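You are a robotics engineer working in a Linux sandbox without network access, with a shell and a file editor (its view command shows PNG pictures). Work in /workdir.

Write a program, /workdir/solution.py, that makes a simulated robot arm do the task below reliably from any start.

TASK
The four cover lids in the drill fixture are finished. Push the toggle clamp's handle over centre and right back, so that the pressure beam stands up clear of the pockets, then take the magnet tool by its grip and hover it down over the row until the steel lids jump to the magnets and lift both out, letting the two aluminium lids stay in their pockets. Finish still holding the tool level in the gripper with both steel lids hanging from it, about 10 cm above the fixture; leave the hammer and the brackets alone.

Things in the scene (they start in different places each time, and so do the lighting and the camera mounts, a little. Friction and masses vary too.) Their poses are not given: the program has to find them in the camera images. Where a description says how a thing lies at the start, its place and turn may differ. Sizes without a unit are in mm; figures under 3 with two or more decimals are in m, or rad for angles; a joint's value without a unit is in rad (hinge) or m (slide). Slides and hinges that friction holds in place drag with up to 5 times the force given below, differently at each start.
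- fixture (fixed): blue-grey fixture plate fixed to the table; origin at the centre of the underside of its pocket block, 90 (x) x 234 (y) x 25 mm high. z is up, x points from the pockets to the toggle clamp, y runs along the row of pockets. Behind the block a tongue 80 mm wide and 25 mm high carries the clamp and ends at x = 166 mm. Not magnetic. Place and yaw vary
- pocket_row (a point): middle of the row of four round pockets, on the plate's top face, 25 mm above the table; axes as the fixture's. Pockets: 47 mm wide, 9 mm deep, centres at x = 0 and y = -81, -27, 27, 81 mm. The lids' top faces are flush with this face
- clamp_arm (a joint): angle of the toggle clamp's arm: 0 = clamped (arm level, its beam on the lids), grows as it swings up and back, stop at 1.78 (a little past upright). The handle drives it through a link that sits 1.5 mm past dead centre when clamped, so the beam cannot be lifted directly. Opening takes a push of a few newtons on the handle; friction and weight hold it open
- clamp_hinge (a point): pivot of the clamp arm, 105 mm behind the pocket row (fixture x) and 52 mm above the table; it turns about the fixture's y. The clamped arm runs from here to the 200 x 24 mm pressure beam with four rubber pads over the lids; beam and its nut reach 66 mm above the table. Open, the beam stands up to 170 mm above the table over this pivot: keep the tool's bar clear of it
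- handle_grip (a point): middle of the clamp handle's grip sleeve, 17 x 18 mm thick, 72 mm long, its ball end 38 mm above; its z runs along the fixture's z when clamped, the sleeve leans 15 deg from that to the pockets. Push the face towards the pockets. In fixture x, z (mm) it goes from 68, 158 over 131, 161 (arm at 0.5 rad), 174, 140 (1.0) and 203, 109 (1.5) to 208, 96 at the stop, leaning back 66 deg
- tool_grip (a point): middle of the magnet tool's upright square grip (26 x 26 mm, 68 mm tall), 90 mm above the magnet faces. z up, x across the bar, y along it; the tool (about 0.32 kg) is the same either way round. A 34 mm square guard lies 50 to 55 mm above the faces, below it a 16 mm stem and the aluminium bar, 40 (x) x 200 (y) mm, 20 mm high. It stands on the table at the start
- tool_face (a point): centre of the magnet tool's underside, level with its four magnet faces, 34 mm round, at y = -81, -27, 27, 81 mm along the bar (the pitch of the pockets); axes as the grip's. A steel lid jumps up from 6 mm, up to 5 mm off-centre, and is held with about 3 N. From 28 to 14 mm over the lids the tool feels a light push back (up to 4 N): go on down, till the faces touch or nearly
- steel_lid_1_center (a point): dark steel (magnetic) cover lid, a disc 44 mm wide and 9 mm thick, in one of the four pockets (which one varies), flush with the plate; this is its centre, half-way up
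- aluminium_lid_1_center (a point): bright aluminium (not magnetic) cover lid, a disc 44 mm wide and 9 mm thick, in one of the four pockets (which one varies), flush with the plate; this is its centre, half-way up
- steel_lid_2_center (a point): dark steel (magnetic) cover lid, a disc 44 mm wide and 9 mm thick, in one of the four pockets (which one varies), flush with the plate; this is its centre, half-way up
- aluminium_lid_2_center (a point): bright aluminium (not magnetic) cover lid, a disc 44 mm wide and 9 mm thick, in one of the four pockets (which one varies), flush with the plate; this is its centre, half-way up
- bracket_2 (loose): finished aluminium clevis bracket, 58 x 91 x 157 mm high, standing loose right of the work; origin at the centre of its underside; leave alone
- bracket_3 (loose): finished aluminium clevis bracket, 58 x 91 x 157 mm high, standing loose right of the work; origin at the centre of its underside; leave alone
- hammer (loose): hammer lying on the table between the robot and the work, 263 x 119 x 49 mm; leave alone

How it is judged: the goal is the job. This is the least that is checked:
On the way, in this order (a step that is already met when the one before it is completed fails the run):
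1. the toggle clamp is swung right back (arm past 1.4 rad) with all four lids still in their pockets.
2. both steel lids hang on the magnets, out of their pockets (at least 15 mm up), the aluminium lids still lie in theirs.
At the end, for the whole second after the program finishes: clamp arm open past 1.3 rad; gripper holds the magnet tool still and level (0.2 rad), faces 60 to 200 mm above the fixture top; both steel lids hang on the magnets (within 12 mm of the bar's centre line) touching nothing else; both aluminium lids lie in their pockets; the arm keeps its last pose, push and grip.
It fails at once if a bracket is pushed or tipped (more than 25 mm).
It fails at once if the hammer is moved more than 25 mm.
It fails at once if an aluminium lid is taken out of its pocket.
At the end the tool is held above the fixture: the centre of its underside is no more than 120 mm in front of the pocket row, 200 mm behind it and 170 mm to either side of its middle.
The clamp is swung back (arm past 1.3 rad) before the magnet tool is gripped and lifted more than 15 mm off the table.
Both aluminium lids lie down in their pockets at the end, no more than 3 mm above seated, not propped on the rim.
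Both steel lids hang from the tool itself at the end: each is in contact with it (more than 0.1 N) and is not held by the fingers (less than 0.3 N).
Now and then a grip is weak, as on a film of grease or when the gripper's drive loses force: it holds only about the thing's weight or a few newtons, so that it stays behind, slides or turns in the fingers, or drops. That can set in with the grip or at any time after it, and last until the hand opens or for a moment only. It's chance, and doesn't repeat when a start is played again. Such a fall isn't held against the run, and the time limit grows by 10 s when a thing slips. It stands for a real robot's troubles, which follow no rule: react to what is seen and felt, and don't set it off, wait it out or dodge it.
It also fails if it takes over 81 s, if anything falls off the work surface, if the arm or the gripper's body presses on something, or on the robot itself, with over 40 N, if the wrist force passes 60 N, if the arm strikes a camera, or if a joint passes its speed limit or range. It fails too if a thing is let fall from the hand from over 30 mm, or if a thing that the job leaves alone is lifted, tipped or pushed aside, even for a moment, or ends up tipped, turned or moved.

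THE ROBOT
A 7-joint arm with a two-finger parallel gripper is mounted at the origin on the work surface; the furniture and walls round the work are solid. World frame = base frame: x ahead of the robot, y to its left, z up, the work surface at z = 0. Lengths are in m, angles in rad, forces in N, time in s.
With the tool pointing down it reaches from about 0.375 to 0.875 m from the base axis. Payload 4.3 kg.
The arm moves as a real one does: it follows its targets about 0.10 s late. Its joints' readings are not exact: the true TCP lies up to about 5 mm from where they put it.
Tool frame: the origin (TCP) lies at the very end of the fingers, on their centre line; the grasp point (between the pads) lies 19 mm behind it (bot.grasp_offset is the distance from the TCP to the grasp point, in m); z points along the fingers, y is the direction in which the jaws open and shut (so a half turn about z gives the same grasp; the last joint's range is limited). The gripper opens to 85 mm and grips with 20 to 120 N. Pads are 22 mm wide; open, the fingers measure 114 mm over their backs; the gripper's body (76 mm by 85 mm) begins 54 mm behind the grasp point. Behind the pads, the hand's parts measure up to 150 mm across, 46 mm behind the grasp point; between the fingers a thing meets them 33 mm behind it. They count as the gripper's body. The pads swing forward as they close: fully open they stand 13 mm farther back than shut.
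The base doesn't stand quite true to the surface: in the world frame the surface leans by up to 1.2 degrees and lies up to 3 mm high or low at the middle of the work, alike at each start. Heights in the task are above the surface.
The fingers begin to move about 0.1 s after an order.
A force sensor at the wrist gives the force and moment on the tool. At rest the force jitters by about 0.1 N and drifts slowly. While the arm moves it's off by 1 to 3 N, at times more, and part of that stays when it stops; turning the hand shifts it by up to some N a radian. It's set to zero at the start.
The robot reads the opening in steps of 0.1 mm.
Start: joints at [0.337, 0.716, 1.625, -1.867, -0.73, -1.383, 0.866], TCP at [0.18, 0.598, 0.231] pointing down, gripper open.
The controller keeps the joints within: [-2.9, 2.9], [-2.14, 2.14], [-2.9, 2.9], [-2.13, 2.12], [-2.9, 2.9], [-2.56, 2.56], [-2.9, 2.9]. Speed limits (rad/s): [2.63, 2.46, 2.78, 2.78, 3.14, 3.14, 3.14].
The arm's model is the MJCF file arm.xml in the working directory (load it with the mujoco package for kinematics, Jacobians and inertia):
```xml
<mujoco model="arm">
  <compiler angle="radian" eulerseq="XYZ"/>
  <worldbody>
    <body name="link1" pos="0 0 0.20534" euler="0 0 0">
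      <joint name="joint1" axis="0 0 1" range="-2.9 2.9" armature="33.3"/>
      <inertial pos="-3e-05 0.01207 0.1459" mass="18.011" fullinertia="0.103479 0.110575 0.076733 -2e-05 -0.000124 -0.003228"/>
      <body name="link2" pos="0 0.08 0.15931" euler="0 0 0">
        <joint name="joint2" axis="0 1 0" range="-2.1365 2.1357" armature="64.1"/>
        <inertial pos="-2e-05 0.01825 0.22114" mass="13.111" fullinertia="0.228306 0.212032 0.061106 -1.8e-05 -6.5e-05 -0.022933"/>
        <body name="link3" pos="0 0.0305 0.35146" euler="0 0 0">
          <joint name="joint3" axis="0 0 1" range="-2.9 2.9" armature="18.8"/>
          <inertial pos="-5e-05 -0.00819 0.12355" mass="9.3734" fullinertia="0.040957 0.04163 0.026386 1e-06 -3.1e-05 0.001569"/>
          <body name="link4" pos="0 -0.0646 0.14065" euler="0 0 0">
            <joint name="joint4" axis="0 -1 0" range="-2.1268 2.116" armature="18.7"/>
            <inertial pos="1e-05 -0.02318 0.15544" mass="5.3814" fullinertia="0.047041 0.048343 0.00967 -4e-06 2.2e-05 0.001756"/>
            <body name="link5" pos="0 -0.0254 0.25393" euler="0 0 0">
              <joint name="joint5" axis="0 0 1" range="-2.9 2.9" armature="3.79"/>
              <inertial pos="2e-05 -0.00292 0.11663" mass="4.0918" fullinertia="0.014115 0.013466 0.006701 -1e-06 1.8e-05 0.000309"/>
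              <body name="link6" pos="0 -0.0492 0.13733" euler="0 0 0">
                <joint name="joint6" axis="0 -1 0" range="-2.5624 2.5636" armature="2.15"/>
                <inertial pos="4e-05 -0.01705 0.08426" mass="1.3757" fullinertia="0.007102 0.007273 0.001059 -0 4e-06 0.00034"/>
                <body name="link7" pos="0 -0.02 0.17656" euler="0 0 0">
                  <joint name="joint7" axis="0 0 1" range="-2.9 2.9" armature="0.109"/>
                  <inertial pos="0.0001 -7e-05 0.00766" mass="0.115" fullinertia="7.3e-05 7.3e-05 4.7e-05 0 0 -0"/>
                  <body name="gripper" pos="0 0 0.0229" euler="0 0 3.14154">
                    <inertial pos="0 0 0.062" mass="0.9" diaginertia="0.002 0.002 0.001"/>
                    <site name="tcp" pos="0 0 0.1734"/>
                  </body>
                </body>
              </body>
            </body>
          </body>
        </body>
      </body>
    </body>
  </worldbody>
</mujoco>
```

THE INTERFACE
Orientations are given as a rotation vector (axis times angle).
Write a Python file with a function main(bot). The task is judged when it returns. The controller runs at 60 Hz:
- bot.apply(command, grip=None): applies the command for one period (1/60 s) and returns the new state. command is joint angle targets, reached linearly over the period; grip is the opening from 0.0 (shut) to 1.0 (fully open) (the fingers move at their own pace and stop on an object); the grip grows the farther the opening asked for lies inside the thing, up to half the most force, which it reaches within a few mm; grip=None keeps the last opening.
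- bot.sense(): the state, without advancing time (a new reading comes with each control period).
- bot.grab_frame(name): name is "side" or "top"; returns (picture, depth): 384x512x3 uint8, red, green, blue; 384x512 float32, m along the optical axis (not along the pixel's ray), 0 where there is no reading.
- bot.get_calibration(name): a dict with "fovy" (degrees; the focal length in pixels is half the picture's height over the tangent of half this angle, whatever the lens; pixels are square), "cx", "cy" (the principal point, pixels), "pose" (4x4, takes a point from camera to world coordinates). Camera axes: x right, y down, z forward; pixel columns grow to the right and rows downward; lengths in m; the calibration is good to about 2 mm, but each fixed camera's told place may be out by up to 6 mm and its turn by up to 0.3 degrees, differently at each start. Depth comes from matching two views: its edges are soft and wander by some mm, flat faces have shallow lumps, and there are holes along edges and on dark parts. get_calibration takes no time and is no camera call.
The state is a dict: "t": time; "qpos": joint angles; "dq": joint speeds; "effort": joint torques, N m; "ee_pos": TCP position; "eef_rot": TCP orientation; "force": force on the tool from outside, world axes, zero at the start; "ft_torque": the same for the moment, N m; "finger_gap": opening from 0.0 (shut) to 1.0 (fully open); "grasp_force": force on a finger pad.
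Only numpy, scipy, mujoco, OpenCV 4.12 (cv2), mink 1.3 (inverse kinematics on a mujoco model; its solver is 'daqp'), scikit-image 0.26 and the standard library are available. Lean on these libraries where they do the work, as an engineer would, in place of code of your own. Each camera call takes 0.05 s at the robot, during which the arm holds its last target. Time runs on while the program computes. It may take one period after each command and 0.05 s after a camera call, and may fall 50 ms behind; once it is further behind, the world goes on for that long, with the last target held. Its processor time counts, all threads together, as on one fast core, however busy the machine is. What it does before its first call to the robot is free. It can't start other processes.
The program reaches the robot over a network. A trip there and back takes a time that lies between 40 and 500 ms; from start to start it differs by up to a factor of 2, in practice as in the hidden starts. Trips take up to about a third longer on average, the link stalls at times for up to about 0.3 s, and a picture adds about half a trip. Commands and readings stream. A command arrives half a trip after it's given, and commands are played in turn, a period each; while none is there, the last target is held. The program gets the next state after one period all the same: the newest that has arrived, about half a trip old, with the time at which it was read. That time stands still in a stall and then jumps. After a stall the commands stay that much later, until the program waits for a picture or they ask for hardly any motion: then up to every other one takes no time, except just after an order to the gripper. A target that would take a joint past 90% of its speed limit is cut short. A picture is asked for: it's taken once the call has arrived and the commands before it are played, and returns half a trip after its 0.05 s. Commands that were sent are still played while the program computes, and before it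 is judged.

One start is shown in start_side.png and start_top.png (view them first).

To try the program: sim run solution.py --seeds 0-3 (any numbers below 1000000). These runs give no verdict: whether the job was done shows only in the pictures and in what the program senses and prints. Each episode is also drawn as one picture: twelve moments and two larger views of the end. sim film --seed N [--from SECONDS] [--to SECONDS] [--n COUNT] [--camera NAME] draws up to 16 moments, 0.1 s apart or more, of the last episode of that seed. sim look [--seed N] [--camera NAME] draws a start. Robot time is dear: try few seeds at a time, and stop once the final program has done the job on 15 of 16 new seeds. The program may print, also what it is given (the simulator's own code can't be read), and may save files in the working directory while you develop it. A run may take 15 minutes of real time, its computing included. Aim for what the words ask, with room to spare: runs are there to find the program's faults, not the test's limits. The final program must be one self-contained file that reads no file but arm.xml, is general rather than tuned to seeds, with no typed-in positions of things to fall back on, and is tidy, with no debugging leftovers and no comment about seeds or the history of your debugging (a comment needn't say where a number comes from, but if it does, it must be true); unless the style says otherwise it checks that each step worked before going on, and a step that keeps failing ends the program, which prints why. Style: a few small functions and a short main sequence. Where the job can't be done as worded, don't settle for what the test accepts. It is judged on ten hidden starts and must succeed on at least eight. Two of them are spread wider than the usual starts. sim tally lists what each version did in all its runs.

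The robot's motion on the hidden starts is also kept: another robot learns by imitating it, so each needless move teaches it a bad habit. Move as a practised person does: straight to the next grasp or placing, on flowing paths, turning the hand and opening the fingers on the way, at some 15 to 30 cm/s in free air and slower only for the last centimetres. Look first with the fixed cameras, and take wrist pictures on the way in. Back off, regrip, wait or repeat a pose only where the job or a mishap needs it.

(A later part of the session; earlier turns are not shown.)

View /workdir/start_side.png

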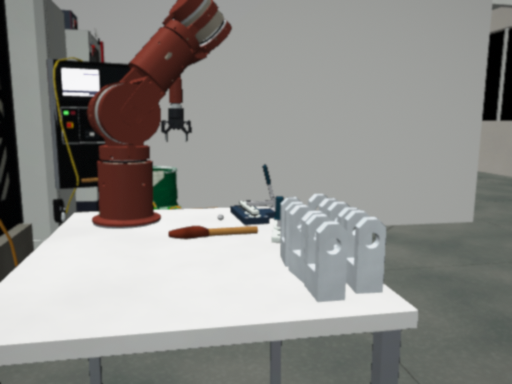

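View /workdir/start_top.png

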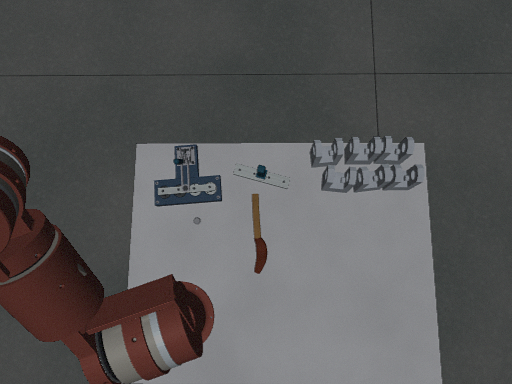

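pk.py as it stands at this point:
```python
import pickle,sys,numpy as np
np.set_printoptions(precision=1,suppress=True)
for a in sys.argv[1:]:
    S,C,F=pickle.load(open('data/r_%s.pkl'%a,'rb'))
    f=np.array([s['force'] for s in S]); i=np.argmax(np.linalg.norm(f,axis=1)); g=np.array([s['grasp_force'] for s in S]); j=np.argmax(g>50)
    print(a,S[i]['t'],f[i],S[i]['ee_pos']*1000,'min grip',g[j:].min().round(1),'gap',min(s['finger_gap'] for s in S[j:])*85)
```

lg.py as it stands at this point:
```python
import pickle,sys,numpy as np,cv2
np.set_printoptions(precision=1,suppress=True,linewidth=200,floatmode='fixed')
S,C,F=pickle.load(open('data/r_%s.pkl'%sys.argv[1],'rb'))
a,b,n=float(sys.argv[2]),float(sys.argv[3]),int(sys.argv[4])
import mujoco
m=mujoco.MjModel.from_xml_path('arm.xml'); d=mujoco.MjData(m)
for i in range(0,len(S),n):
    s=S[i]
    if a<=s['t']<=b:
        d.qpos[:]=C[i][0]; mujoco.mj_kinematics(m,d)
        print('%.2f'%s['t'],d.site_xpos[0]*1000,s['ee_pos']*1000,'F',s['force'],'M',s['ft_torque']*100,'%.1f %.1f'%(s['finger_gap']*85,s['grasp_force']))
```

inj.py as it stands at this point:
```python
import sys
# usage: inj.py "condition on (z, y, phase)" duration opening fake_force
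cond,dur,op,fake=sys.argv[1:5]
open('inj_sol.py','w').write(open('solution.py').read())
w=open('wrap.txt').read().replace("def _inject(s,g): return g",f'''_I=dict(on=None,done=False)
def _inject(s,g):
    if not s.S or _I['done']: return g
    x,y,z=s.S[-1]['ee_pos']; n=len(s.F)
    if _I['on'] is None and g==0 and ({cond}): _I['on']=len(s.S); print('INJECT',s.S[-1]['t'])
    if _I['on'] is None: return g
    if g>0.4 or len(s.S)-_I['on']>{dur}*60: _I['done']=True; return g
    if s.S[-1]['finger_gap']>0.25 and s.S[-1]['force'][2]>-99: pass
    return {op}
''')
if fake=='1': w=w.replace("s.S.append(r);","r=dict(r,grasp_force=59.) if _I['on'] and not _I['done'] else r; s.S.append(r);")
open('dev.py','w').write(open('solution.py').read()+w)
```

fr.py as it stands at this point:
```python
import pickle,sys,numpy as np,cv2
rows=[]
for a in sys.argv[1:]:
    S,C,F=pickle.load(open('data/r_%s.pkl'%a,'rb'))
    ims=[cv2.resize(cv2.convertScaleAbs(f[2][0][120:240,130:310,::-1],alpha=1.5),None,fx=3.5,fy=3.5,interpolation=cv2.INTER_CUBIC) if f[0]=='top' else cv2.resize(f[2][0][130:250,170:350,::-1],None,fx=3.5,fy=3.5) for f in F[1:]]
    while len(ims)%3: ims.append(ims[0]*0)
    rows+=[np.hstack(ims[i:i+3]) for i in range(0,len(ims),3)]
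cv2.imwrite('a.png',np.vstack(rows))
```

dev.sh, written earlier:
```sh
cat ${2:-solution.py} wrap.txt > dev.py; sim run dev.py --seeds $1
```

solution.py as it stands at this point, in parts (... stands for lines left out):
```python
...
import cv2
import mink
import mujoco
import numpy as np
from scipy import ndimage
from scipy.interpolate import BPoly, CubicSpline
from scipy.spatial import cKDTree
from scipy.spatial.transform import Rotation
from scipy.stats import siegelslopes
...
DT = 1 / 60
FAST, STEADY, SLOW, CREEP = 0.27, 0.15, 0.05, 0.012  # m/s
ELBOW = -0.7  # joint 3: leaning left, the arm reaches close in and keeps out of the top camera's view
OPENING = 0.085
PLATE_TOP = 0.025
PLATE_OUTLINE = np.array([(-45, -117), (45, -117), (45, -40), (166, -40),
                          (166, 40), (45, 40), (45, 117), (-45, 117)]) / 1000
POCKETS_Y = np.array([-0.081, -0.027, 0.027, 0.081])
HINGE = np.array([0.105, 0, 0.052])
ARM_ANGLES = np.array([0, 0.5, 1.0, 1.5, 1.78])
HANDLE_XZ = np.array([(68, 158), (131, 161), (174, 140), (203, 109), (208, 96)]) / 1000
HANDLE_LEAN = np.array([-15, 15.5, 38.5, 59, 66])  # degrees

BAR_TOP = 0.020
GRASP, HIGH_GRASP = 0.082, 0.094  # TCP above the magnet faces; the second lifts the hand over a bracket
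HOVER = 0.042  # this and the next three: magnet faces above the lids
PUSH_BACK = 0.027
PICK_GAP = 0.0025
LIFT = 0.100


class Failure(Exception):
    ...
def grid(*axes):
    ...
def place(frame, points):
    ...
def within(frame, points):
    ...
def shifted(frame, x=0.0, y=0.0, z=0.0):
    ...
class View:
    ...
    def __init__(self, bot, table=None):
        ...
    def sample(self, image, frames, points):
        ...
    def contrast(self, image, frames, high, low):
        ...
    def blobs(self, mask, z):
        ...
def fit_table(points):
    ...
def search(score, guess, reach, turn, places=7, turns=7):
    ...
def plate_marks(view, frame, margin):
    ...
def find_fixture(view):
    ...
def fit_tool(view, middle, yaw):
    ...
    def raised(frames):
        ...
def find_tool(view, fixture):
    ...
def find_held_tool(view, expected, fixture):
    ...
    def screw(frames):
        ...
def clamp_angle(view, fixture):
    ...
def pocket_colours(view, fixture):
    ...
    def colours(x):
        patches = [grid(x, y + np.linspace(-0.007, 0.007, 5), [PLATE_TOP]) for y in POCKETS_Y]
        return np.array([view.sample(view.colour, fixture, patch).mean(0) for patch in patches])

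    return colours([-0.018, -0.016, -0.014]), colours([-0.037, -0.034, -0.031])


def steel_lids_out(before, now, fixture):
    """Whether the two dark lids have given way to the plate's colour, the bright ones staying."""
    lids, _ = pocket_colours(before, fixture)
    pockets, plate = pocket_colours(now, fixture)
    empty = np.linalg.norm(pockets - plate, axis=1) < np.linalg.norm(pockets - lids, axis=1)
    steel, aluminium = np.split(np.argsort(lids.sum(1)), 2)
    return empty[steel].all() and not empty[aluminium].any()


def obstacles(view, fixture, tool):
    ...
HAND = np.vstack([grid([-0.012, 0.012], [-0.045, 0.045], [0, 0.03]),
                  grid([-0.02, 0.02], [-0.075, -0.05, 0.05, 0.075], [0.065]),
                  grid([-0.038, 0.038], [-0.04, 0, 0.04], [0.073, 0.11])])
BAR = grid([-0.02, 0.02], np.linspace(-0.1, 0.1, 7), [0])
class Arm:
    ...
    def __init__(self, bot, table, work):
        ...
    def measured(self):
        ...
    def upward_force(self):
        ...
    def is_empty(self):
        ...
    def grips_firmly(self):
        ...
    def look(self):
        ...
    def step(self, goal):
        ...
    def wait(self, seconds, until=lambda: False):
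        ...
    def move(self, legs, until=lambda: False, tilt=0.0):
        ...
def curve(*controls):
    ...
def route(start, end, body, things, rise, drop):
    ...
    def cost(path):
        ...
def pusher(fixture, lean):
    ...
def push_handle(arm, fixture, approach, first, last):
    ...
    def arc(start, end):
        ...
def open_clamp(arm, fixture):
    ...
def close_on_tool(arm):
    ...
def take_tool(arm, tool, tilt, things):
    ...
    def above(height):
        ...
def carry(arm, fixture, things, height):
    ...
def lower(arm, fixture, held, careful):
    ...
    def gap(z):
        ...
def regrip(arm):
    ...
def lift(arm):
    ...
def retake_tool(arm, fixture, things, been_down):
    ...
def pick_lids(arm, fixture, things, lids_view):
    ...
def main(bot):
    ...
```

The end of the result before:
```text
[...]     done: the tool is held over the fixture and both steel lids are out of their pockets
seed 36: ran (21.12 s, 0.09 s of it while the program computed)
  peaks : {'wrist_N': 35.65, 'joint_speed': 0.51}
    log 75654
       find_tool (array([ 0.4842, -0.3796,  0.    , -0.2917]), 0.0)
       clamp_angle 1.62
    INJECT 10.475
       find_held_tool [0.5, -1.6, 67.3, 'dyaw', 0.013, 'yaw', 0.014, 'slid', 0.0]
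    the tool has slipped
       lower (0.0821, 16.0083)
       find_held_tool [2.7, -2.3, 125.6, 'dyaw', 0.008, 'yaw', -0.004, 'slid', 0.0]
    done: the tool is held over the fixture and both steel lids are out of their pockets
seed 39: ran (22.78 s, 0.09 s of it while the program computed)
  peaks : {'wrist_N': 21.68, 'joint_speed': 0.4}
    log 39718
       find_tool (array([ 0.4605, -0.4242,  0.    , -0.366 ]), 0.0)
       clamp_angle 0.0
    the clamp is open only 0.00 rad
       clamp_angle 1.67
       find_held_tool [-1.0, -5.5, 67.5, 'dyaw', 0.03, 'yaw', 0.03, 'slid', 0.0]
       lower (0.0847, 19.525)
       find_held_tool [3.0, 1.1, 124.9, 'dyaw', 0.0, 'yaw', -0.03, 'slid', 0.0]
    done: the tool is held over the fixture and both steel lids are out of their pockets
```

```bash
cd /workdir; python pk.py 81355 75654; sed -n '125,215p;395,540p' solution.py; awk 'length>120' solution.py; wc -l solution.py
```

```text
81355 21.575 [-1.8  3.  40.7] [430.7 -46.  109.2] min grip 0.0 gap 24.46088992974239
75654 17.65 [-2.1  5.2 36.3] [ 433.2 -109.9  105.1] min grip 0.0 gap 25.225292740046836
def search(score, guess, reach, turn, places=7, turns=7):
    """The best-scoring frame near the guess, and its score, by ever finer grids."""
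    for _ in range(5):
        across = np.linspace(-reach, reach, places)
        frames = guess + grid(across, across, [0], np.linspace(-turn, turn, turns))
        scores = score(frames)
        guess = frames[np.argmax(scores)]
        reach, turn = 2 * reach / max(places - 1, 4), 2 * turn / max(turns - 1, 1)
        places, turns = min(places, 5), min(turns, 5)
    return guess, scores.max()


def plate_marks(view, frame, margin):
    """Points just inside and just outside the silhouette of the fixture's plate."""
    inside, outside = [], []
    eye = within(frame, view.eye)[0]
    for a, b in zip(PLATE_OUTLINE, np.roll(PLATE_OUTLINE, -1, 0)):
        length = np.linalg.norm(b - a)
        normal = np.array([b[1] - a[1], a[0] - b[0], 0]) / length
        z = 0 if normal[:2] @ (eye[:2] - a) > 0 else PLATE_TOP
        points = np.linspace((*a, z), (*b, z), int(length / 0.008))[1:-1]
        inside.append(points - margin * normal)
        outside.append(points + margin * normal)
    return np.vstack(inside), np.vstack(outside)


def find_fixture(view):
    """The fixture's frame, from the outline of its dark blue plate."""
    red, _, blue = np.moveaxis(cv2.blur(view.colour, (3, 3)), 2, 0)
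    plate = (blue - red > 0.03) & (view.grey < 0.8) & (np.abs(view.height - PLATE_TOP) < 0.016)
    plate = cv2.morphologyEx(plate.astype(np.float32), cv2.MORPH_CLOSE, np.ones((9, 9)))
    blurred, sharp = cv2.GaussianBlur(plate, (0, 0), 2), cv2.GaussianBlur(view.grey, (0, 0), 0.7)
    centroid = np.array([0.030, 0, 0])
    for middle in view.blobs(plate, PLATE_TOP)[:3]:
        frame = np.array([*middle, 0, 0])
        inside, outside = plate_marks(view, frame, 0.008) - centroid
        frame, _ = search(lambda f: view.contrast(blurred, f, inside, outside), frame, 0.016, np.pi, 5, 49)
        frame = shifted(frame, *-centroid)
        inside, outside = plate_marks(view, frame, 0.002)
        frame, score = search(lambda f: view.contrast(sharp, f, outside, inside), frame, 0.009, 0.06)
        if score > 0.13:
            return frame
    raise Failure("the fixture is not to be seen")


def fit_tool(view, middle, yaw):
    """Fits the tool to a grip seen at middle: its underside's frame, its bar's tilt and the fit's score."""
    along = np.array([-0.085, -0.07, -0.055, -0.04, 0.04, 0.055, 0.07, 0.085])
    bar, beside = grid([-0.007, 0.007], along, [BAR_TOP]), grid([-0.033, 0.033], along, [0])

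    def raised(frames):
        step = view.sample(view.height, frames, bar) - view.sample(view.height, frames, beside)
        return (np.clip(step / 0.012, 0, 1) * (view.sample(view.grey, frames, bar) > 0.65)).mean(-1)

    frame, _ = search(raised, np.array([*middle, 0, yaw]), 0.005, np.pi / 2, 3, 37)
    slope, top = siegelslopes(view.sample(view.height, frame, bar), bar[:, 1])
    tilt = np.arctan(slope) if abs(slope) > 0.09 else 0.0
    level = top - BAR_TOP if tilt or top - BAR_TOP > 0.012 else 0.0
    frame[:3] += (*(view.eye[:2] - middle) * level / view.eye[2], level)
    frame = shifted(frame, y=0.1 * np.sin(tilt))
    screws, spots = Rotation.from_euler("x", tilt).apply(grid([0], POCKETS_Y, [BAR_TOP])), np.sqrt(view.spots)
    frame, score = search(lambda f: view.sample(spots, f, screws).mean(-1), frame, 0.018, 0.15, 13, 11)
    return frame, tilt, score * raised(frame)


def find_tool(view, fixture):
    """The tool's frame and tilt (dropped, it may lean on the plate), from its teal grip, bar and screws."""
    red, green, _ = np.moveaxis(cv2.blur(view.colour, (3, 3)), 2, 0)
    teal = (green - red > 0.045) & (view.grey < 0.75) & ((view.height > 0.06) | ~view.valid)
    middles = view.blobs(cv2.morphologyEx(teal.astype(np.uint8), cv2.MORPH_OPEN, np.ones((3, 3))), 0.1)
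    handle = shifted(fixture, x=0.11)[:2]
    fits = [fit_tool(view, m, fixture[3]) for m in middles[:8] if np.linalg.norm(m - handle) > 0.055]
    frame, tilt, score = max(fits, key=lambda fit: fit[2], default=(None, 0, 0))
    if score < 0.25:
        raise Failure("the magnet tool is not to be seen standing upright")
    return frame, tilt


def find_held_tool(view, expected, fixture):
    """The frame of the tool in the hand and how far it has slid down, from the ends of its bar."""
    near = POCKETS_Y[-1] * np.sign(within(expected, view.eye)[0, 1])
    end = grid(np.linspace(-0.008, 0.008, 5), near * np.linspace(0.7, 1.05, 9), [BAR_TOP])
    plate = grid(np.linspace(-0.036, -0.028, 3), np.linspace(-0.1, 0.1, 25), [PLATE_TOP])
    bar_top = np.median(view.sample(view.height, expected, end))
    plate_top = np.median(view.sample(view.height, fixture, plate))
    slid = expected[2] - (bar_top - BAR_TOP) + (plate_top - PLATE_TOP)
    slid = min(slid, expected[2] - PLATE_TOP) if abs(slid) > 0.009 else 0.0
    expected = shifted(expected, z=-slid)

    ring = [(0.008 * np.cos(a), 0.008 * np.sin(a), BAR_TOP) for a in np.arange(8) * np.pi / 4]

    front = shifted(pusher(fixture, lean), x=-0.025)
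    swing = curve(arm.goal, shifted(front, -0.015, 0.13, 0.03), shifted(front, -0.065), front)
    approach = [(swing[:17], FAST, 0.13), (swing[17:], STEADY)]
    for last, aside in ((64.5, 0.01), (68, -0.01), (70, 0)):
        push_handle(arm, aim, approach, lean + 5, last)
        view = arm.look()
        angle = clamp_angle(view, fixture)
        if angle > 1.45:
            return view
        print(f"the clamp is open only {angle:.2f} rad")
        lean = min(np.interp(angle, ARM_ANGLES, HANDLE_LEAN), 50)
        aim = shifted(fixture, y=aside if angle < 1.2 else 0)
        front = shifted(pusher(aim, lean), x=-0.03, z=0.01)
        over = [shifted(frame, z=0.23 - frame[2]) for frame in (arm.goal, front)]
        approach = [(over, FAST), (front, STEADY)]
    raise Failure("the clamp does not open")


def close_on_tool(arm):
    """Shuts the fingers on the tool's grip, afresh if they hold weakly."""
    for _ in range(3):
        # The last millimetres go gently: snapping shut, the pads would drive the tool into its support.
        for opening in np.interp(np.arange(0, 0.55, DT), [0, 0.2, 0.55], [arm.grip * OPENING, 0.033, 0.021]):
            arm.grip = opening / OPENING
            arm.step(arm.goal)
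        arm.grip = 0.0
        arm.wait(1.0, until=arm.grips_firmly)
        if arm.grips_firmly() or arm.is_empty():
            return
        print("the grip is weak")
        arm.grip = 0.55
        arm.wait(0.6)
    raise Failure("the fingers get no firm grip on the tool")


def take_tool(arm, tool, tilt, things):
    """Comes down over the tool and grips its upright with the jaws along the bar."""
    def above(height):
        return shifted(tool, y=-height * np.sin(tilt), z=height * np.cos(tilt))

    room, _ = things.query(place(above(GRASP), HAND))
    arm.hang = GRASP if room.min() > 0.025 and not tilt else HIGH_GRASP
    clear = shifted(arm.goal, z=0.025 if arm.goal[2] < 0.2 else 0)
    path = route(clear, above(0.14), HAND, things, max(0.23 - clear[2], 0), 0.1)
    arm.move([(clear, STEADY), (path[:4], FAST), (path[4:], FAST, 0.75), (above(arm.hang), STEADY)], tilt=tilt)
    close_on_tool(arm)


def carry(arm, fixture, things, height):
    """Lifts the tool and brings it to the height over the pocket row; stops if it leaves the fingers."""
    end = shifted(fixture, z=PLATE_TOP + height + arm.hang)
    clear = shifted(arm.goal, z=0.055)
    path = route(clear, end, np.vstack([HAND, BAR - (0, 0, arm.hang)]), things, 0.02, 0)
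    arm.move([(clear, STEADY), (path[:20], FAST), (path[20:], STEADY)], until=arm.is_empty)
    arm.wait(0.15)


def lower(arm, fixture, held, careful):
    """Lines the magnets up with the pockets and lowers them until they nearly touch the lids.

    The arm is too stiff to run into the plate, so it takes its height from where the push back sets in.
    With careful (lids may hang on and miss their pockets, or the tool has slid) it creeps the last part.
    """
    def gap(z):
        return z - arm.hang - PLATE_TOP

    gaps, speeds = (([0.012, 0.018, 0.045, 0.09], [0.0035, 0.035, 0.04, STEADY]) if careful
                    else ([PICK_GAP, 0.0115], [0.005, SLOW]))
    start, above, rest = arm.goal, arm.measured()[2], arm.upward_force()
    shift = (fixture - held + arm.measured() - start) * (1, 1, 0, 1)
    z, time, feeling = start[2], 0.0, gap(above) > PUSH_BACK + 0.006
    while gap(z) > PICK_GAP and not arm.is_empty():
        time += DT
        z -= DT * min(np.interp(gap(z), gaps, speeds), 0.15 * time)
        arm.step(shifted(start + shift * np.sin(min(time / 0.6, 1) * np.pi / 2) ** 2, z=z - start[2]))
        now, push = arm.measured()[2], arm.upward_force() - rest
        if gap(now) > HOVER:
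            rest += 0.2 * push
        elif feeling and push > 2.2:
            feeling = False
            arm.hang += max(gap((above + now) / 2) - PUSH_BACK, -0.005)
        elif push > (6 if gap(now) < 0.01 else 14):
            arm.step(shifted(arm.goal, z=now + 0.001 - z))
            break
        above = now
    arm.wait(0.2)


def regrip(arm):
    """Takes a fresh hold of the tool, which stands on the plate between the fingers."""
    arm.grip, arm.hang = 0.65, GRASP
    arm.wait(0.35)
    arm.move([(shifted(arm.goal, z=PLATE_TOP + GRASP - arm.goal[2]), STEADY)])
    close_on_tool(arm)


def lift(arm):
    top = shifted(arm.goal, z=PLATE_TOP + LIFT + arm.hang - arm.goal[2])
    arm.move([(shifted(arm.goal, z=0.015), SLOW), (top, STEADY)], until=arm.is_empty)
    arm.wait(0.15)


def retake_tool(arm, fixture, things, been_down):
    """Finds the lost tool and brings it back over the row; returns whether lids may hang on it."""
    print("the tool has left the fingers")
    arm.grip = 0.75
    arm.wait(0.2)
    up = shifted(arm.goal, z=0.24 - arm.goal[2])
    arm.move([([up, shifted(up, x=0.1, y=0.03)], FAST)])
    tool, tilt = find_tool(arm.look(), fixture)
    been_down = been_down or tool[2] > 0
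    take_tool(arm, tool, tilt, things)
    carry(arm, fixture, things, LIFT if been_down else HOVER)
    return been_down


def pick_lids(arm, fixture, things, lids_view):
    """From over the row: lifts the steel lids out, taking the tool afresh whenever it has slipped."""
    been_down = False
    for _ in range(7):
        if not arm.is_empty():
            view = arm.look()
            held, slid = find_held_tool(view, shifted(arm.measured(), z=-arm.hang), fixture)
        if arm.is_empty() or held[2] < PLATE_TOP + 0.006:
            been_down = retake_tool(arm, fixture, things, been_down)
            continue
        arm.hang += slid
        turned = been_down and abs(within(fixture, held[:3])[0, 0]) > 0.015
        slipped = slid > 0 or turned or not arm.grips_firmly()
        if been_down and not slipped and steel_lids_out(lids_view, view, fixture):
            return
        if been_down or slipped:
            print("the tool has slipped" if slipped else "the steel lids are not out yet")
        lower(arm, fixture, held, careful=been_down or slipped)
        been_down = True
        if arm.is_empty():
            continue
        if slipped or not arm.grips_firmly():
            regrip(arm)
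        lift(arm)
    raise Failure("the steel lids do not come out on the tool")


def main(bot):
    try:
        view = View(bot)
551 solution.py
```

```bash
cd /workdir; python - <<'E'
s=open('solution.py').read()
a=s.index("        # The last millimetres go gently"); b=s.index("        arm.grip = 0.0\n        arm.wait(1.0")
s=s[:a]+'''        # The pads swing down as they shut. Easing upward keeps them from pressing the tool on its support.
        for time in np.arange(0, 0.55, DT):
            arm.grip = np.interp(time, [0, 0.2, 0.55], [opening, 0.033, 0.021]) / OPENING
            arm.step(shifted(start, z=0.01 * time))
'''+s[b:]
s=s.replace('''afresh if they hold weakly."""
    for _ in range(3):
''','''afresh if they hold weakly."""
    start = arm.goal
    arm.hang += 0.002
    for _ in range(3):
        opening = arm.grip * OPENING
''').replace('''        arm.grip = 0.55
        arm.wait(0.6)
''','''        arm.grip = 0.55
        arm.wait(0.3)
        arm.move([(start, SLOW)], tilt=arm.tilt)
''').replace("GRASP, HIGH_GRASP = 0.082, 0.094","GRASP, HIGH_GRASP = 0.081, 0.093").replace('''def lift(arm):
''','''def lift(arm):
    """Draws the lids slowly out of their pockets, then goes on up."""
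''')
open('solution.py','w').write(s)
E
f(){ grep -v 'drawn\|printed\|find_fixture\|1 run' | sed 's/(forces smoothed.*limit)//'; }
sh dev.sh 17 | f; python pk.py 00762; python lg.py 00762 9.0 9.9 3;  python inj.py "n==3 and len(s.S)-s.F[-1][1]>100 and z>0.16" 0.06 0.308 1; sim run dev.py --seeds 38 | f; python pk.py 81355
```

```text
seed 17: ran (16.72 s, 0.08 s of it while the program computed)
  peaks : {'wrist_N': 6.93, 'joint_speed': 0.48}
    log 00762
       find_tool (array([ 0.4787, -0.3192,  0.    ,  0.2386]), 0.0)
       clamp_angle 1.54
       find_held_tool [-1.1, 4.0, 67.4, 'dyaw', 0.0, 'yaw', 0.001, 'slid', 0.0]
       lower (0.0848, 13.1917)
       find_held_tool [-1.0, -2.4, 124.8, 'dyaw', 0.024, 'yaw', 0.024, 'slid', 0.0]
    done: the tool is held over the fixture and both steel lids are out of their pockets
00762 9.1417 [ 2.2 -9.9  6.9] [ 480.7 -320.6   78.5] min grip 59.0 gap 25.09789227166276
9.01 [ 480.2 -320.1   81.3] [ 480.6 -320.5   78.2] F [ 0.6 -0.1 -0.2] M [-1.1  2.1  2.8] 56.8 0.0
9.07 [ 480.2 -320.1   81.8] [ 480.5 -320.5   78.2] F [ 0.6 -0.2 -0.1] M [-1.3  3.6  1.7] 47.0 0.0
9.12 [ 480.2 -320.1   82.3] [ 480.6 -320.5   78.4] F [ 0.6 -0.2 -0.0] M [-1.7  1.2  2.8] 39.5 0.0
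9.17 [ 480.2 -320.1   82.8] [ 480.8 -320.5   78.6] F [ 0.3 -0.2  0.1] M [-6.6  0.1  0.6] 33.5 0.0
9.22 [ 480.2 -320.1   82.8] [ 481.1 -320.6   79.2] F [ 0.4  0.5 -0.3] M [-4.2 -1.2  0.7] 31.0 0.0
9.26 [ 480.2 -320.1   82.8] [ 481.2 -320.7   79.7] F [ 1.1 -1.5 -1.4] M [-33.2  -9.0   0.4] 29.4 0.7
9.31 [ 480.2 -320.1   82.8] [ 481.2 -320.9   80.5] F [ 0.7 -0.9 -1.2] M [-23.3  -9.4   0.8] 27.8 0.7
9.38 [ 480.2 -320.1   82.8] [ 481.0 -321.1   81.4] F [ 0.6 -0.3 -3.7] M [-11.8  -1.7   4.5] 25.6 18.2
9.43 [ 480.2 -320.1   82.8] [ 480.7 -320.7   82.0] F [-0.1 -0.2 -3.8] M [-2.0  7.4  0.5] 25.2 59.2
9.47 [ 480.2 -320.1   82.8] [ 480.5 -320.3   82.5] F [ 0.1  0.1 -3.9] M [-0.0  3.7  2.0] 25.2 59.1
9.53 [ 480.2 -320.1   83.2] [ 480.4 -320.1   82.7] F [ 0.3  0.2 -4.0] M [-1.1  2.9  1.3] 25.2 59.1
9.57 [ 480.2 -320.1   84.4] [ 480.4 -320.1   82.8] F [ 0.2  0.2 -4.1] M [-3.2  2.2  1.1] 25.2 59.1
9.62 [ 480.3 -320.2   86.8] [ 480.4 -320.1   82.8] F [ 0.2  0.1 -4.3] M [-1.3  2.0  0.8] 25.2 59.1
9.67 [ 480.3 -320.2   90.8] [ 480.4 -320.1   82.8] F [ 0.2  0.0 -4.2] M [-1.4  1.2  1.8] 25.2 59.1
9.72 [ 480.4 -320.3   96.4] [ 480.3 -320.2   82.8] F [ 0.1 -0.1 -4.3] M [-3.0  1.6  1.8] 25.2 59.1
9.77 [ 480.6 -320.3  103.0] [ 480.2 -320.1   82.8] F [ 0.3  0.1 -4.4] M [-2.5  1.2  1.6] 25.2 59.1
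9.82 [ 480.7 -320.4  110.3] [ 479.9 -319.8   82.9] F [ 0.4 -0.1 -4.4] M [-1.1  1.3  2.9] 25.2 59.1
9.88 [ 480.7 -320.2  117.8] [ 479.4 -319.7   83.4] F [ 0.3 -0.2 -4.4] M [-2.0 -1.7  0.6] 25.2 59.1
seed 38: ran (23.3 s, 0.07 s of it while the program computed)
  peaks : {'wrist_N': 34.28, 'joint_speed': 0.44}
    log 81355
       find_tool (array([ 0.5356, -0.3484,  0.    ,  0.0082]), 0.0)
       clamp_angle 1.57
       find_held_tool [0.7, 4.1, 67.0, 'dyaw', 0.016, 'yaw', 0.018, 'slid', 0.0]
       lower (0.0846, 13.5417)
    INJECT 14.625
       find_held_tool [0.9, -1.9, 107.6, 'dyaw', 0.011, 'yaw', -0.005, 'slid', 0.0172]
    the tool has slipped
       lower (0.0968, 17.85)
       find_held_tool [1.7, 0.4, 125.4, 'dyaw', 0.016, 'yaw', 0.006, 'slid', 0.0]
    done: the tool is held over the fixture and both steel lids are out of their pockets
81355 17.75 [ 0.9 -3.1 37.2] [434.  -45.9 142. ] min grip 0.0 gap 24.206088992974237
```

```bash
cd /workdir; python lg.py 81355 14.4 18.6 3; python fr.py 81355
```

View /workdir/a.png

```text
14.40 [433.9 -48.1 176.3] [428.7 -49.8 131.2] F [-0.8 -0.8 -6.3] M [ 1.8  2.0 -1.1] 25.2 59.5
14.45 [434.0 -48.2 183.7] [429.3 -49.6 137.2] F [-0.2 -0.7 -5.7] M [3.0 2.2 0.0] 25.2 59.5
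14.51 [434.1 -48.3 191.0] [430.4 -49.3 145.5] F [-0.1 -0.3 -5.8] M [ 2.1 -4.4 -0.4] 25.2 59.5
14.55 [434.2 -48.4 197.7] [431.2 -49.1 151.9] F [-0.2 -0.1 -5.8] M [ 2.4 -4.9  0.8] 25.2 59.5
14.60 [434.3 -48.5 203.2] [432.0 -49.0 159.8] F [-0.5 -0.2 -5.3] M [ 4.3 -3.5 -0.5] 25.2 59.5
14.66 [434.4 -48.5 207.2] [432.4 -48.9 169.0] F [-0.3 -0.8 -4.9] M [ 4.4 -3.3 -0.4] 25.2 59.0
14.71 [434.4 -48.6 209.7] [432.6 -48.9 176.7] F [ 0.1  0.2 -5.2] M [ 3.6 -4.5 -0.7] 25.2 59.5
14.76 [434.4 -48.6 210.9] [432.7 -49.0 184.3] F [ 0.4 -0.5 -5.1] M [ 4.3 -0.4 -1.3] 25.2 59.5
14.79 [434.4 -48.6 211.2] [432.7 -49.0 189.2] F [ 0.1  0.9 -4.5] M [ 2.3 -1.1 -0.0] 25.2 59.5
14.82 [434.4 -48.6 211.3] [432.8 -49.1 192.8] F [ 0.2  0.5 -4.4] M [1.5 2.4 0.1] 25.2 59.5
14.89 [434.4 -48.6 211.3] [433.4 -49.1 202.6] F [-0.6  0.5 -4.0] M [ 1.3  1.9 -0.7] 25.2 59.5
14.95 [434.4 -48.6 211.3] [434.4 -48.9 208.3] F [-0.5 -0.1 -2.5] M [-6.4 -1.0  2.6] 25.9 3.3
15.00 [434.4 -48.6 211.3] [435.4 -48.7 211.5] F [0.2 0.4 0.2] M [-0.9 -2.5  0.7] 26.1 0.0
15.39 [434.4 -48.6 211.2] [434.7 -48.7 211.1] F [-0.5  0.4 -5.1] M [ 5.9 12.5 -3.0] 24.2 67.9
15.43 [434.4 -48.5 210.7] [434.7 -48.7 211.1] F [ 0.5  0.3 -4.9] M [  1.7 -15.3  -0.1] 24.2 67.9
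15.49 [434.3 -48.4 209.8] [434.7 -48.7 211.1] F [-0.5  0.5 -4.9] M [ 4.8 13.5 -4.9] 24.2 67.9
15.55 [434.3 -48.2 208.5] [434.7 -48.7 211.1] F [-0.0  0.4 -5.1] M [ 5.8 -1.8  0.6] 24.2 67.9
15.59 [434.2 -47.9 206.9] [434.7 -48.7 211.1] F [-0.0  0.5 -4.9] M [ 4.2 -1.3 -3.2] 24.2 67.9
15.65 [434.1 -47.7 204.9] [434.7 -48.7 211.1] F [-0.5  0.4 -5.0] M [ 4.9 10.7 -1.4] 24.2 67.9
15.70 [433.9 -47.4 202.6] [434.7 -48.7 211.1] F [ 0.5  0.5 -4.9] M [  4.3 -17.4   1.1] 24.2 67.9
15.75 [433.8 -47.1 199.8] [434.7 -48.8 211.0] F [-0.3  0.5 -4.9] M [ 5.0  6.5 -4.5] 24.2 67.9
15.77 [433.7 -46.9 196.7] [434.6 -48.8 210.9] F [ 0.3  0.4 -5.0] M [  5.0 -10.3  -5.0] 24.2 67.9
15.85 [433.6 -46.7 193.2] [434.4 -48.9 210.0] F [-0.4 -0.0 -4.5] M [ 2.2  0.8 -0.5] 24.2 67.9
15.90 [433.5 -46.5 189.3] [434.9 -48.7 208.8] F [-0.9 -0.1 -4.4] M [ 2.2 12.0  1.2] 24.2 67.9
15.93 [433.4 -46.4 185.6] [435.3 -48.4 207.7] F [-0.2 -0.1 -4.3] M [ 2.9 -7.9 -2.8] 24.2 67.9
15.98 [433.4 -46.4 182.2] [435.5 -47.9 205.3] F [-0.5  0.2 -4.1] M [ 3.0  0.4 -0.1] 24.2 67.9
16.01 [433.3 -46.3 179.3] [435.4 -47.7 203.9] F [-0.3 -0.0 -4.3] M [ 3.2 -8.2  3.7] 24.2 67.9
16.08 [433.3 -46.3 176.7] [434.3 -47.0 198.9] F [-0.5 -0.3 -4.1] M [ 4.1  3.6 -0.3] 24.2 67.9
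16.14 [433.2 -46.3 174.4] [433.4 -46.5 194.5] F [-0.3 -0.3 -4.2] M [ 2.8  9.0 -1.9] 24.2 67.9
16.20 [433.2 -46.2 172.4] [433.1 -45.9 189.9] F [ 0.0 -0.2 -4.1] M [ 3.5 -4.9  2.4] 24.2 67.9
16.25 [433.2 -46.2 170.4] [433.0 -45.3 185.8] F [-0.4 -0.7 -4.7] M [ 1.1  3.3 -0.2] 24.2 67.9
16.30 [433.1 -46.2 168.4] [433.0 -44.8 182.0] F [ 0.3  0.0 -5.2] M [ 5.4 -1.8  0.4] 24.2 67.9
16.35 [433.1 -46.1 166.5] [432.8 -44.4 178.7] F [ 0.2 -0.5 -5.9] M [ 4.7 -6.9 -0.2] 24.2 67.9
16.38 [433.1 -46.1 164.6] [432.8 -44.4 176.8] F [-0.2  0.1 -5.3] M [5.0 1.0 0.2] 24.2 67.9
16.44 [433.0 -46.1 162.6] [432.8 -44.5 174.0] F [ 0.5  0.5 -4.4] M [ 5.6 -4.8 -2.2] 24.2 67.9
16.47 [433.0 -46.1 160.8] [432.8 -44.7 173.0] F [ 0.3 -0.1 -4.5] M [3.5 4.1 0.7] 24.2 67.9
16.52 [433.0 -46.0 158.9] [433.0 -45.0 171.3] F [ 0.6  0.2 -4.2] M [ 4.7 -5.3 -2.5] 24.2 67.9
16.59 [433.0 -46.0 157.0] [433.3 -45.4 168.9] F [-0.0  0.1 -4.8] M [ 3.1 -4.4  0.3] 24.2 67.9
16.64 [432.9 -46.0 155.2] [433.4 -45.6 167.3] F [-0.5  0.4 -4.3] M [ 3.0  2.0 -0.1] 24.2 67.9
16.68 [432.9 -46.0 153.4] [433.5 -45.7 165.8] F [ 0.6  0.3 -4.7] M [ 4.0 -6.0 -0.5] 24.2 67.9
16.74 [432.9 -45.9 151.5] [433.4 -45.8 163.6] F [-0.1  0.4 -4.8] M [3.0 1.0 0.3] 24.2 67.9
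16.78 [432.8 -45.9 149.8] [433.3 -45.9 162.0] F [ 0.0  0.3 -5.0] M [ 1.8 -3.6 -2.1] 24.2 67.9
16.84 [432.8 -45.9 148.0] [433.1 -45.9 159.7] F [ 0.0  0.1 -4.5] M [ 3.4 -4.9  1.2] 24.2 67.9
16.89 [432.8 -45.9 146.2] [433.0 -46.0 157.6] F [ 0.2 -0.0 -4.3] M [ 3.2  2.2 -0.9] 24.2 67.9
16.94 [432.8 -45.8 144.7] [432.9 -46.0 155.7] F [ 0.4  0.3 -4.5] M [ 3.9 -3.1  3.0] 24.2 67.9
17.00 [432.8 -45.8 143.6] [432.9 -45.9 153.5] F [-0.0  0.7 -4.5] M [ 5.4 -2.0 -4.7] 24.2 67.9
17.02 [432.7 -45.8 142.7] [432.9 -45.9 152.5] F [-0.2  0.6 -4.4] M [3.1 0.6 0.9] 24.2 67.9
17.05 [432.7 -45.8 142.0] [432.8 -45.9 151.6] F [-0.1  0.4 -4.3] M [4.4 0.4 1.2] 24.2 67.9
17.05 [432.7 -45.8 141.5] [432.8 -45.9 151.6] F [-0.1  0.4 -4.3] M [4.4 0.4 1.2] 24.2 67.9
17.05 [432.7 -45.8 141.1] [432.8 -45.9 151.6] F [-0.1  0.4 -4.3] M [4.4 0.4 1.2] 24.2 67.9
17.05 [432.7 -45.8 140.8] [432.8 -45.9 151.6] F [-0.1  0.4 -4.3] M [4.4 0.4 1.2] 24.2 67.9
17.05 [432.7 -45.8 140.6] [432.8 -45.9 151.6] F [-0.1  0.4 -4.3] M [4.4 0.4 1.2] 24.2 67.9
17.35 [432.7 -45.8 140.4] [432.3 -45.9 143.1] F [-0.1  0.3 -4.2] M [ 2.3 -2.1 -0.2] 24.2 68.0
17.38 [432.7 -45.8 140.3] [432.2 -46.0 143.1] F [-0.0  0.3 -3.4] M [ 1.0 -2.8 -1.1] 24.2 68.1
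17.45 [432.7 -45.8 140.1] [432.2 -46.0 143.1] F [ 0.0  0.3 -3.1] M [ 2.3 -3.5 -3.8] 24.2 68.1
17.49 [432.7 -45.8 139.9] [432.2 -46.0 143.1] F [-0.1  0.3 -3.1] M [ 0.3  1.5 -4.1] 24.2 68.1
17.52 [432.7 -45.8 139.7] [432.3 -46.0 143.1] F [-0.2  0.3 -2.6] M [-0.3  7.7 -0.5] 24.2 68.1
17.59 [432.7 -45.8 138.9] [433.1 -45.8 142.9] F [-0.8 -0.9  3.1] M [-22.7  32.4  -1.0] 24.2 68.9
17.65 [432.7 -45.9 143.7] [433.7 -45.6 142.5] F [-1.1 -3.0 16.0] M [-64.8  44.5   1.7] 24.2 70.6
17.68 [432.8 -45.8 143.6] [433.8 -45.7 142.3] F [-0.6 -2.8 26.9] M [-63.2  37.6   1.4] 24.2 71.9
17.75 [432.8 -45.8 143.6] [434.0 -45.9 142.0] F [ 0.9 -3.1 37.2] M [-58.7  14.8   1.5] 24.2 73.3
17.80 [432.8 -45.8 143.6] [434.0 -46.1 141.8] F [ 0.6 -4.1 28.8] M [-99.0   9.1   1.7] 24.2 72.2
17.85 [432.8 -45.8 143.6] [434.2 -46.2 141.6] F [ 1.1 -5.5 29.3] M [-128.2    0.7    2.9] 24.2 72.3
17.86 [432.8 -45.8 143.6] [434.2 -46.3 141.6] F [ 1.1 -5.8 29.3] M [-134.8   -0.2    2.4] 24.2 72.3
17.95 [432.8 -45.8 143.6] [434.4 -46.4 141.4] F [ 1.3 -7.3 28.5] M [-173.1   -7.8    4.8] 24.2 72.2
17.99 [432.8 -45.8 143.6] [434.5 -46.5 141.2] F [ 1.4 -8.2 27.9] M [-191.0   -8.1    6.5] 24.2 72.1
18.04 [432.8 -45.8 143.6] [434.6 -46.6 141.1] F [ 1.1 -9.7 26.4] M [-224.0   -5.8    4.1] 24.2 71.9
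18.09 [432.8 -45.8 143.6] [434.7 -46.6 140.7] F [  1.1 -10.0  25.0] M [-241.0   -5.7   -2.3] 24.2 71.6
18.14 [432.8 -45.8 143.6] [434.8 -46.5 140.8] F [ 1.6 -5.9  6.7] M [-159.7  -31.0    4.2] 24.2 69.5
18.19 [432.8 -45.8 143.6] [434.9 -46.5 141.3] F [ 0.4  0.3 -1.5] M [38.3 -5.5 -4.0] 24.2 68.3
18.26 [432.8 -45.8 143.6] [434.7 -46.6 142.0] F [ 0.6  0.1 -4.6] M [  1.9 -19.2   0.3] 24.2 67.9
18.28 [432.8 -45.8 143.5] [434.4 -46.6 142.2] F [-0.7  0.1 -3.3] M [ 1.4 11.1 -2.2] 25.6 15.1
18.34 [432.7 -45.8 143.0] [433.6 -46.7 142.5] F [-0.0  0.3  0.6] M [ 0.2  1.3 -3.6] 33.8 0.0
18.39 [432.7 -45.8 141.4] [433.2 -46.7 142.7] F [-0.2 -0.2  0.3] M [ 0.6 -0.1 -0.9] 41.2 0.0
18.44 [432.7 -45.8 138.5] [433.1 -46.7 142.8] F [-0.0 -0.2  0.2] M [-1.1 -2.4 -2.1] 48.5 0.0
18.50 [432.6 -45.7 133.9] [433.0 -46.7 142.9] F [-0.2 -0.0  0.1] M [-0.5 -0.2  0.4] 54.9 0.0
18.54 [432.5 -45.6 128.2] [432.9 -46.7 143.0] F [ 0.1 -0.0  0.1] M [-0.3 -0.7  1.9] 55.3 0.0
18.60 [432.4 -45.5 122.0] [432.8 -46.6 143.1] F [-0.1 -0.0  0.3] M [ 0.6 -2.2 -0.8] 55.3 0.0
```

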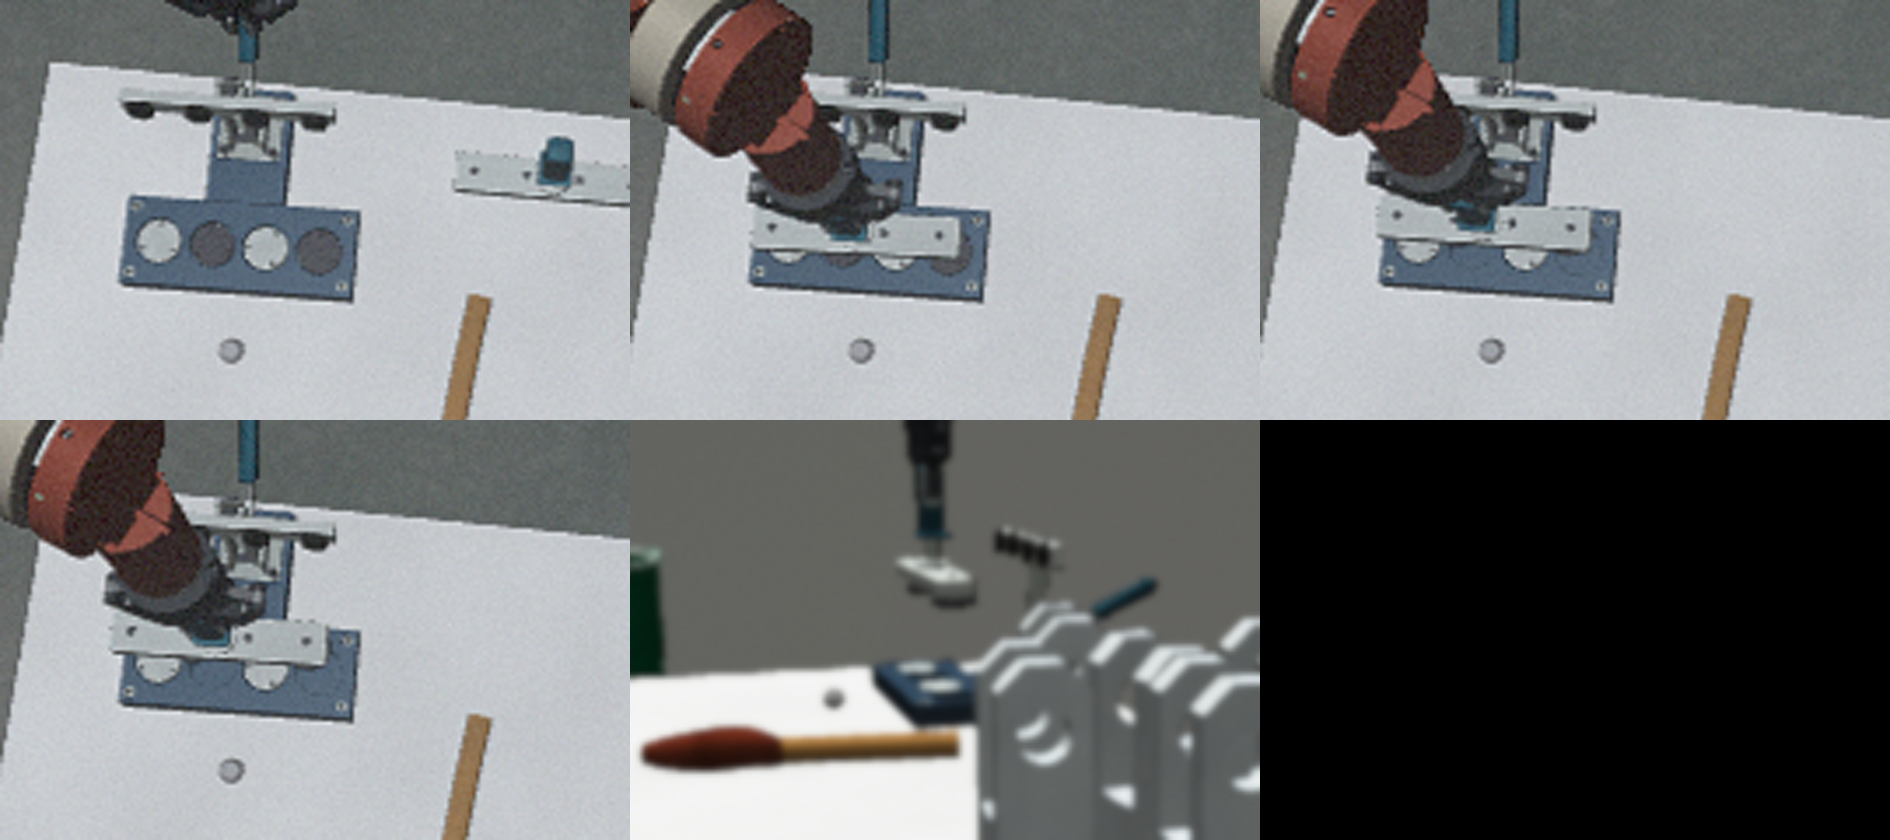

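```bash
cd /workdir; python - <<'E'
s=open('solution.py').read()
s=s.replace('''def steel_lids_out(before, now, fixture):
    """Whether the two dark lids have given way to the plate's colour, the bright ones staying."""''','''def lids_out(before, now, fixture):
    """How many dark (steel) and how many bright (aluminium) lids have given way to the plate's colour."""''')
s=s.replace("return empty[steel].all() and not empty[aluminium].any()","return empty[steel].sum(), empty[aluminium].sum()")
a=s.index("    The arm is too stiff"); b=s.index("def regrip(")
s=s[:a]+'''    The arm is too stiff to run into the plate, so it takes its height from where the push back sets in.
    With careful (the tool has slid, or a lid hangs on it) that cue is no good, and it creeps to the touch.
    """
    def gap(z):
        return z - arm.hang - PLATE_TOP

    end, gaps, speeds = ((0.0, [0.016, 0.022, 0.045, 0.09], [0.0035, 0.035, 0.04, STEADY]) if careful
                         else (PICK_GAP, [PICK_GAP, 0.0115, 0.045, 0.09], [0.005, SLOW, SLOW, STEADY]))
    touch_gap, touch_force = (0.017, 4) if careful else (0.010, 6)
    start, above, rest = arm.goal, arm.measured()[2], arm.upward_force()
    shift = (fixture - held + arm.measured() - start) * (1, 1, 0, 1)
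    z, time, feeling = start[2], 0.0, not careful
    while gap(z) > end and not arm.is_empty():
        time += DT
        z -= DT * min(np.interp(gap(z), gaps, speeds), 0.15 * time)
        arm.step(shifted(start + shift * np.sin(min(time / 0.6, 1) * np.pi / 2) ** 2, z=z - start[2]))
        now, push = arm.measured()[2], arm.upward_force() - rest
        if gap(now) > HOVER:
            rest += 0.2 * push
        elif feeling and push > 2.2:
            feeling = False
            arm.hang += max(gap((above + now) / 2) - PUSH_BACK, -0.005)
        elif push > (touch_force if gap(now) < touch_gap else 14):
            arm.step(shifted(arm.goal, z=now + 0.001 - z))
            break
        above = now
    arm.wait(0.2)


'''+s[b:]
s=s.replace('''        if been_down and not slipped and steel_lids_out(lids_view, view, fixture):
            return
''','''        steel, aluminium = lids_out(lids_view, view, fixture) if been_down else (0, 0)
        if steel == 2 and not slipped:
            if aluminium:
                raise Failure("an aluminium lid is not to be seen in its pocket")
            return
''').replace("careful=been_down or slipped","careful=slipped or steel > 0")
s=s.replace('''"the steel lids are not out yet")''','''f"{steel} of the two steel lids are out")''')
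open('solution.py','w').write(s)
E
f(){ grep -v 'drawn\|printed\|find_fixture\|1 run\|clamp_a' | sed 's/(forces smoothed.*limit)//'; }
python inj.py "n==3 and len(s.S)-s.F[-1][1]>100 and z>0.16" 0.06 0.308 1; sim run dev.py --seeds 38 | f
python inj.py "n==2 and y>-0.3 and z>0.13" 0.4 0.32 1; sim run dev.py --seeds 32 | f
python inj.py "n==2 and y>-0.25 and z>0.13" 0.06 0.308 1; sim run dev.py --seeds 37 | f
```

```text
seed 38: ran (23.32 s, 0.08 s of it while the program computed)
  peaks : {'wrist_N': 8.85, 'joint_speed': 0.44}
    log 81355
       find_tool (array([ 0.5356, -0.3484,  0.    ,  0.0082]), 0.0)
       find_held_tool [-0.2, 3.3, 67.0, 'dyaw', 0.009, 'yaw', 0.012, 'slid', 0.0]
       lower (0.0878, 13.4833)
    INJECT 14.5333
       find_held_tool [2.1, -0.4, 106.3, 'dyaw', 0.015, 'yaw', 0.005, 'slid', 0.0186]
    the tool has slipped
       lower (0.1064, 17.8083)
       find_held_tool [2.6, -0.1, 125.4, 'dyaw', 0.014, 'yaw', -0.001, 'slid', 0.0]
    done: the tool is held over the fixture and both steel lids are out of their pockets
seed 32: ran (23.23 s, 0.08 s of it while the program computed)
  peaks : {'wrist_N': 7.21, 'joint_speed': 0.6}
    log 26722
       find_tool (array([ 0.4327, -0.2857,  0.    ,  0.3936]), 0.0)
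    INJECT 10.3167
    the tool has left the fingers
       find_tool (array([ 0.427 , -0.0999,  0.0164,  0.3857]), 0.22253685728583378)
       find_held_tool [-4.5, 13.4, 127.1, 'dyaw', 0.023, 'yaw', 0.026, 'slid', 0.0]
    0 of the two steel lids are out
       lower (0.0907, 19.85)
       find_held_tool [1.9, -1.1, 125.4, 'dyaw', 0.011, 'yaw', -0.012, 'slid', 0.0]
    done: the tool is held over the fixture and both steel lids are out of their pockets
seed 37: ran (23.1 s, 0.07 s of it while the program computed)
  peaks : {'wrist_N': 29.83, 'joint_speed': 0.52}
    log 55825
       find_tool (array([ 0.3714, -0.3776,  0.    , -0.5622]), 0.0)
    INJECT 11.275
       find_held_tool [-1.0, 1.6, 51.6, 'dyaw', 0.017, 'yaw', 0.015, 'slid', 0.0156]
    the tool has slipped
       lower (0.0986, 17.7417)
       find_held_tool [3.1, -1.3, 125.3, 'dyaw', 0.016, 'yaw', -0.001, 'slid', 0.0]
    done: the tool is held over the fixture and both steel lids are out of their pockets
```

```bash
cd /workdir; sed -i 's/arm.hang += 0.002$/arm.hang += 0.003  # what the hand rises before the pads bite/' solution.py; for r in 100-107 108-115; do sim run solution.py --seeds $r | grep -v 'printed\|drawn' | sed 's/(forces smoothed.*limit)//'; done; ls -t pics | head -16
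```

```text
seed 100: ran (16.52 s, 0.09 s of it while the program computed)
  peaks : {'wrist_N': 6.63, 'joint_speed': 0.51}
    done: the tool is held over the fixture and both steel lids are out of their pockets
seed 101: ran (17.17 s, 0.09 s of it while the program computed)
  peaks : {'wrist_N': 7.83, 'joint_speed': 0.43}
    done: the tool is held over the fixture and both steel lids are out of their pockets
seed 102: ran (16.65 s, 0.1 s of it while the program computed)
  peaks : {'wrist_N': 7.67, 'joint_speed': 0.54}
    done: the tool is held over the fixture and both steel lids are out of their pockets
seed 103: ran (17.0 s, 0.09 s of it while the program computed)
  peaks : {'wrist_N': 7.16, 'joint_speed': 0.5}
    done: the tool is held over the fixture and both steel lids are out of their pockets
seed 104: ran (17.44 s, 0.1 s of it while the program computed)
  peaks : {'wrist_N': 6.61, 'joint_speed': 0.4}
    done: the tool is held over the fixture and both steel lids are out of their pockets
seed 105: ran (1.59 s, 0.07 s of it while the program computed)
  peaks : {'wrist_N': 0.05, 'joint_speed': 0.0}
    stopped: the magnet tool is not to be seen standing upright
seed 106: ran (16.98 s, 0.09 s of it while the program computed)
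  peaks : {'wrist_N': 6.2, 'joint_speed': 0.44}
    done: the tool is held over the fixture and both steel lids are out of their pockets
seed 107: ran (16.2 s, 0.09 s of it while the program computed)
  peaks : {'wrist_N': 6.7, 'joint_speed': 0.5}
    done: the tool is held over the fixture and both steel lids are out of their pockets
8 run
seed 108: ran (16.56 s, 0.09 s of it while the program computed)
  peaks : {'wrist_N': 6.24, 'joint_speed': 0.62}
    done: the tool is held over the fixture and both steel lids are out of their pockets
seed 109: ran (16.65 s, 0.09 s of it while the program computed)
  peaks : {'wrist_N': 6.73, 'joint_speed': 0.47}
    done: the tool is held over the fixture and both steel lids are out of their pockets
seed 110: ran (1.62 s, 0.07 s of it while the program computed)
  peaks : {'wrist_N': 0.05, 'joint_speed': 0.0}
    stopped: the magnet tool is not to be seen standing upright
seed 111: ran (16.66 s, 0.09 s of it while the program computed)
  peaks : {'wrist_N': 7.18, 'joint_speed': 0.41}
    done: the tool is held over the fixture and both steel lids are out of their pockets
seed 112: ran (15.46 s, 0.08 s of it while the program computed)
  peaks : {'wrist_N': 6.97, 'joint_speed': 0.42}
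    done: the tool is held over the fixture and both steel lids are out of their pockets
seed 113: ran (24.17 s, 0.08 s of it while the program computed)
  peaks : {'wrist_N': 15.36, 'joint_speed': 0.45}
    1 of the two steel lids are out
    done: the tool is held over the fixture and both steel lids are out of their pockets
seed 114: ran (16.78 s, 0.09 s of it while the program computed)
  peaks : {'wrist_N': 7.18, 'joint_speed': 0.39}
    done: the tool is held over the fixture and both steel lids are out of their pockets
seed 115: ran (16.87 s, 0.1 s of it while the program computed)
  peaks : {'wrist_N': 7.14, 'joint_speed': 0.56}
    done: the tool is held over the fixture and both steel lids are out of their pockets
8 run
film_65_115.png
film_65_114.png
film_65_113.png
film_65_112.png
film_65_111.png
film_65_109.png
film_65_108.png
film_57_107.png
film_57_106.png
film_57_104.png
film_57_103.png
film_57_102.png
film_57_101.png
film_57_100.png
film_49_37.png
film_48_32.png
```

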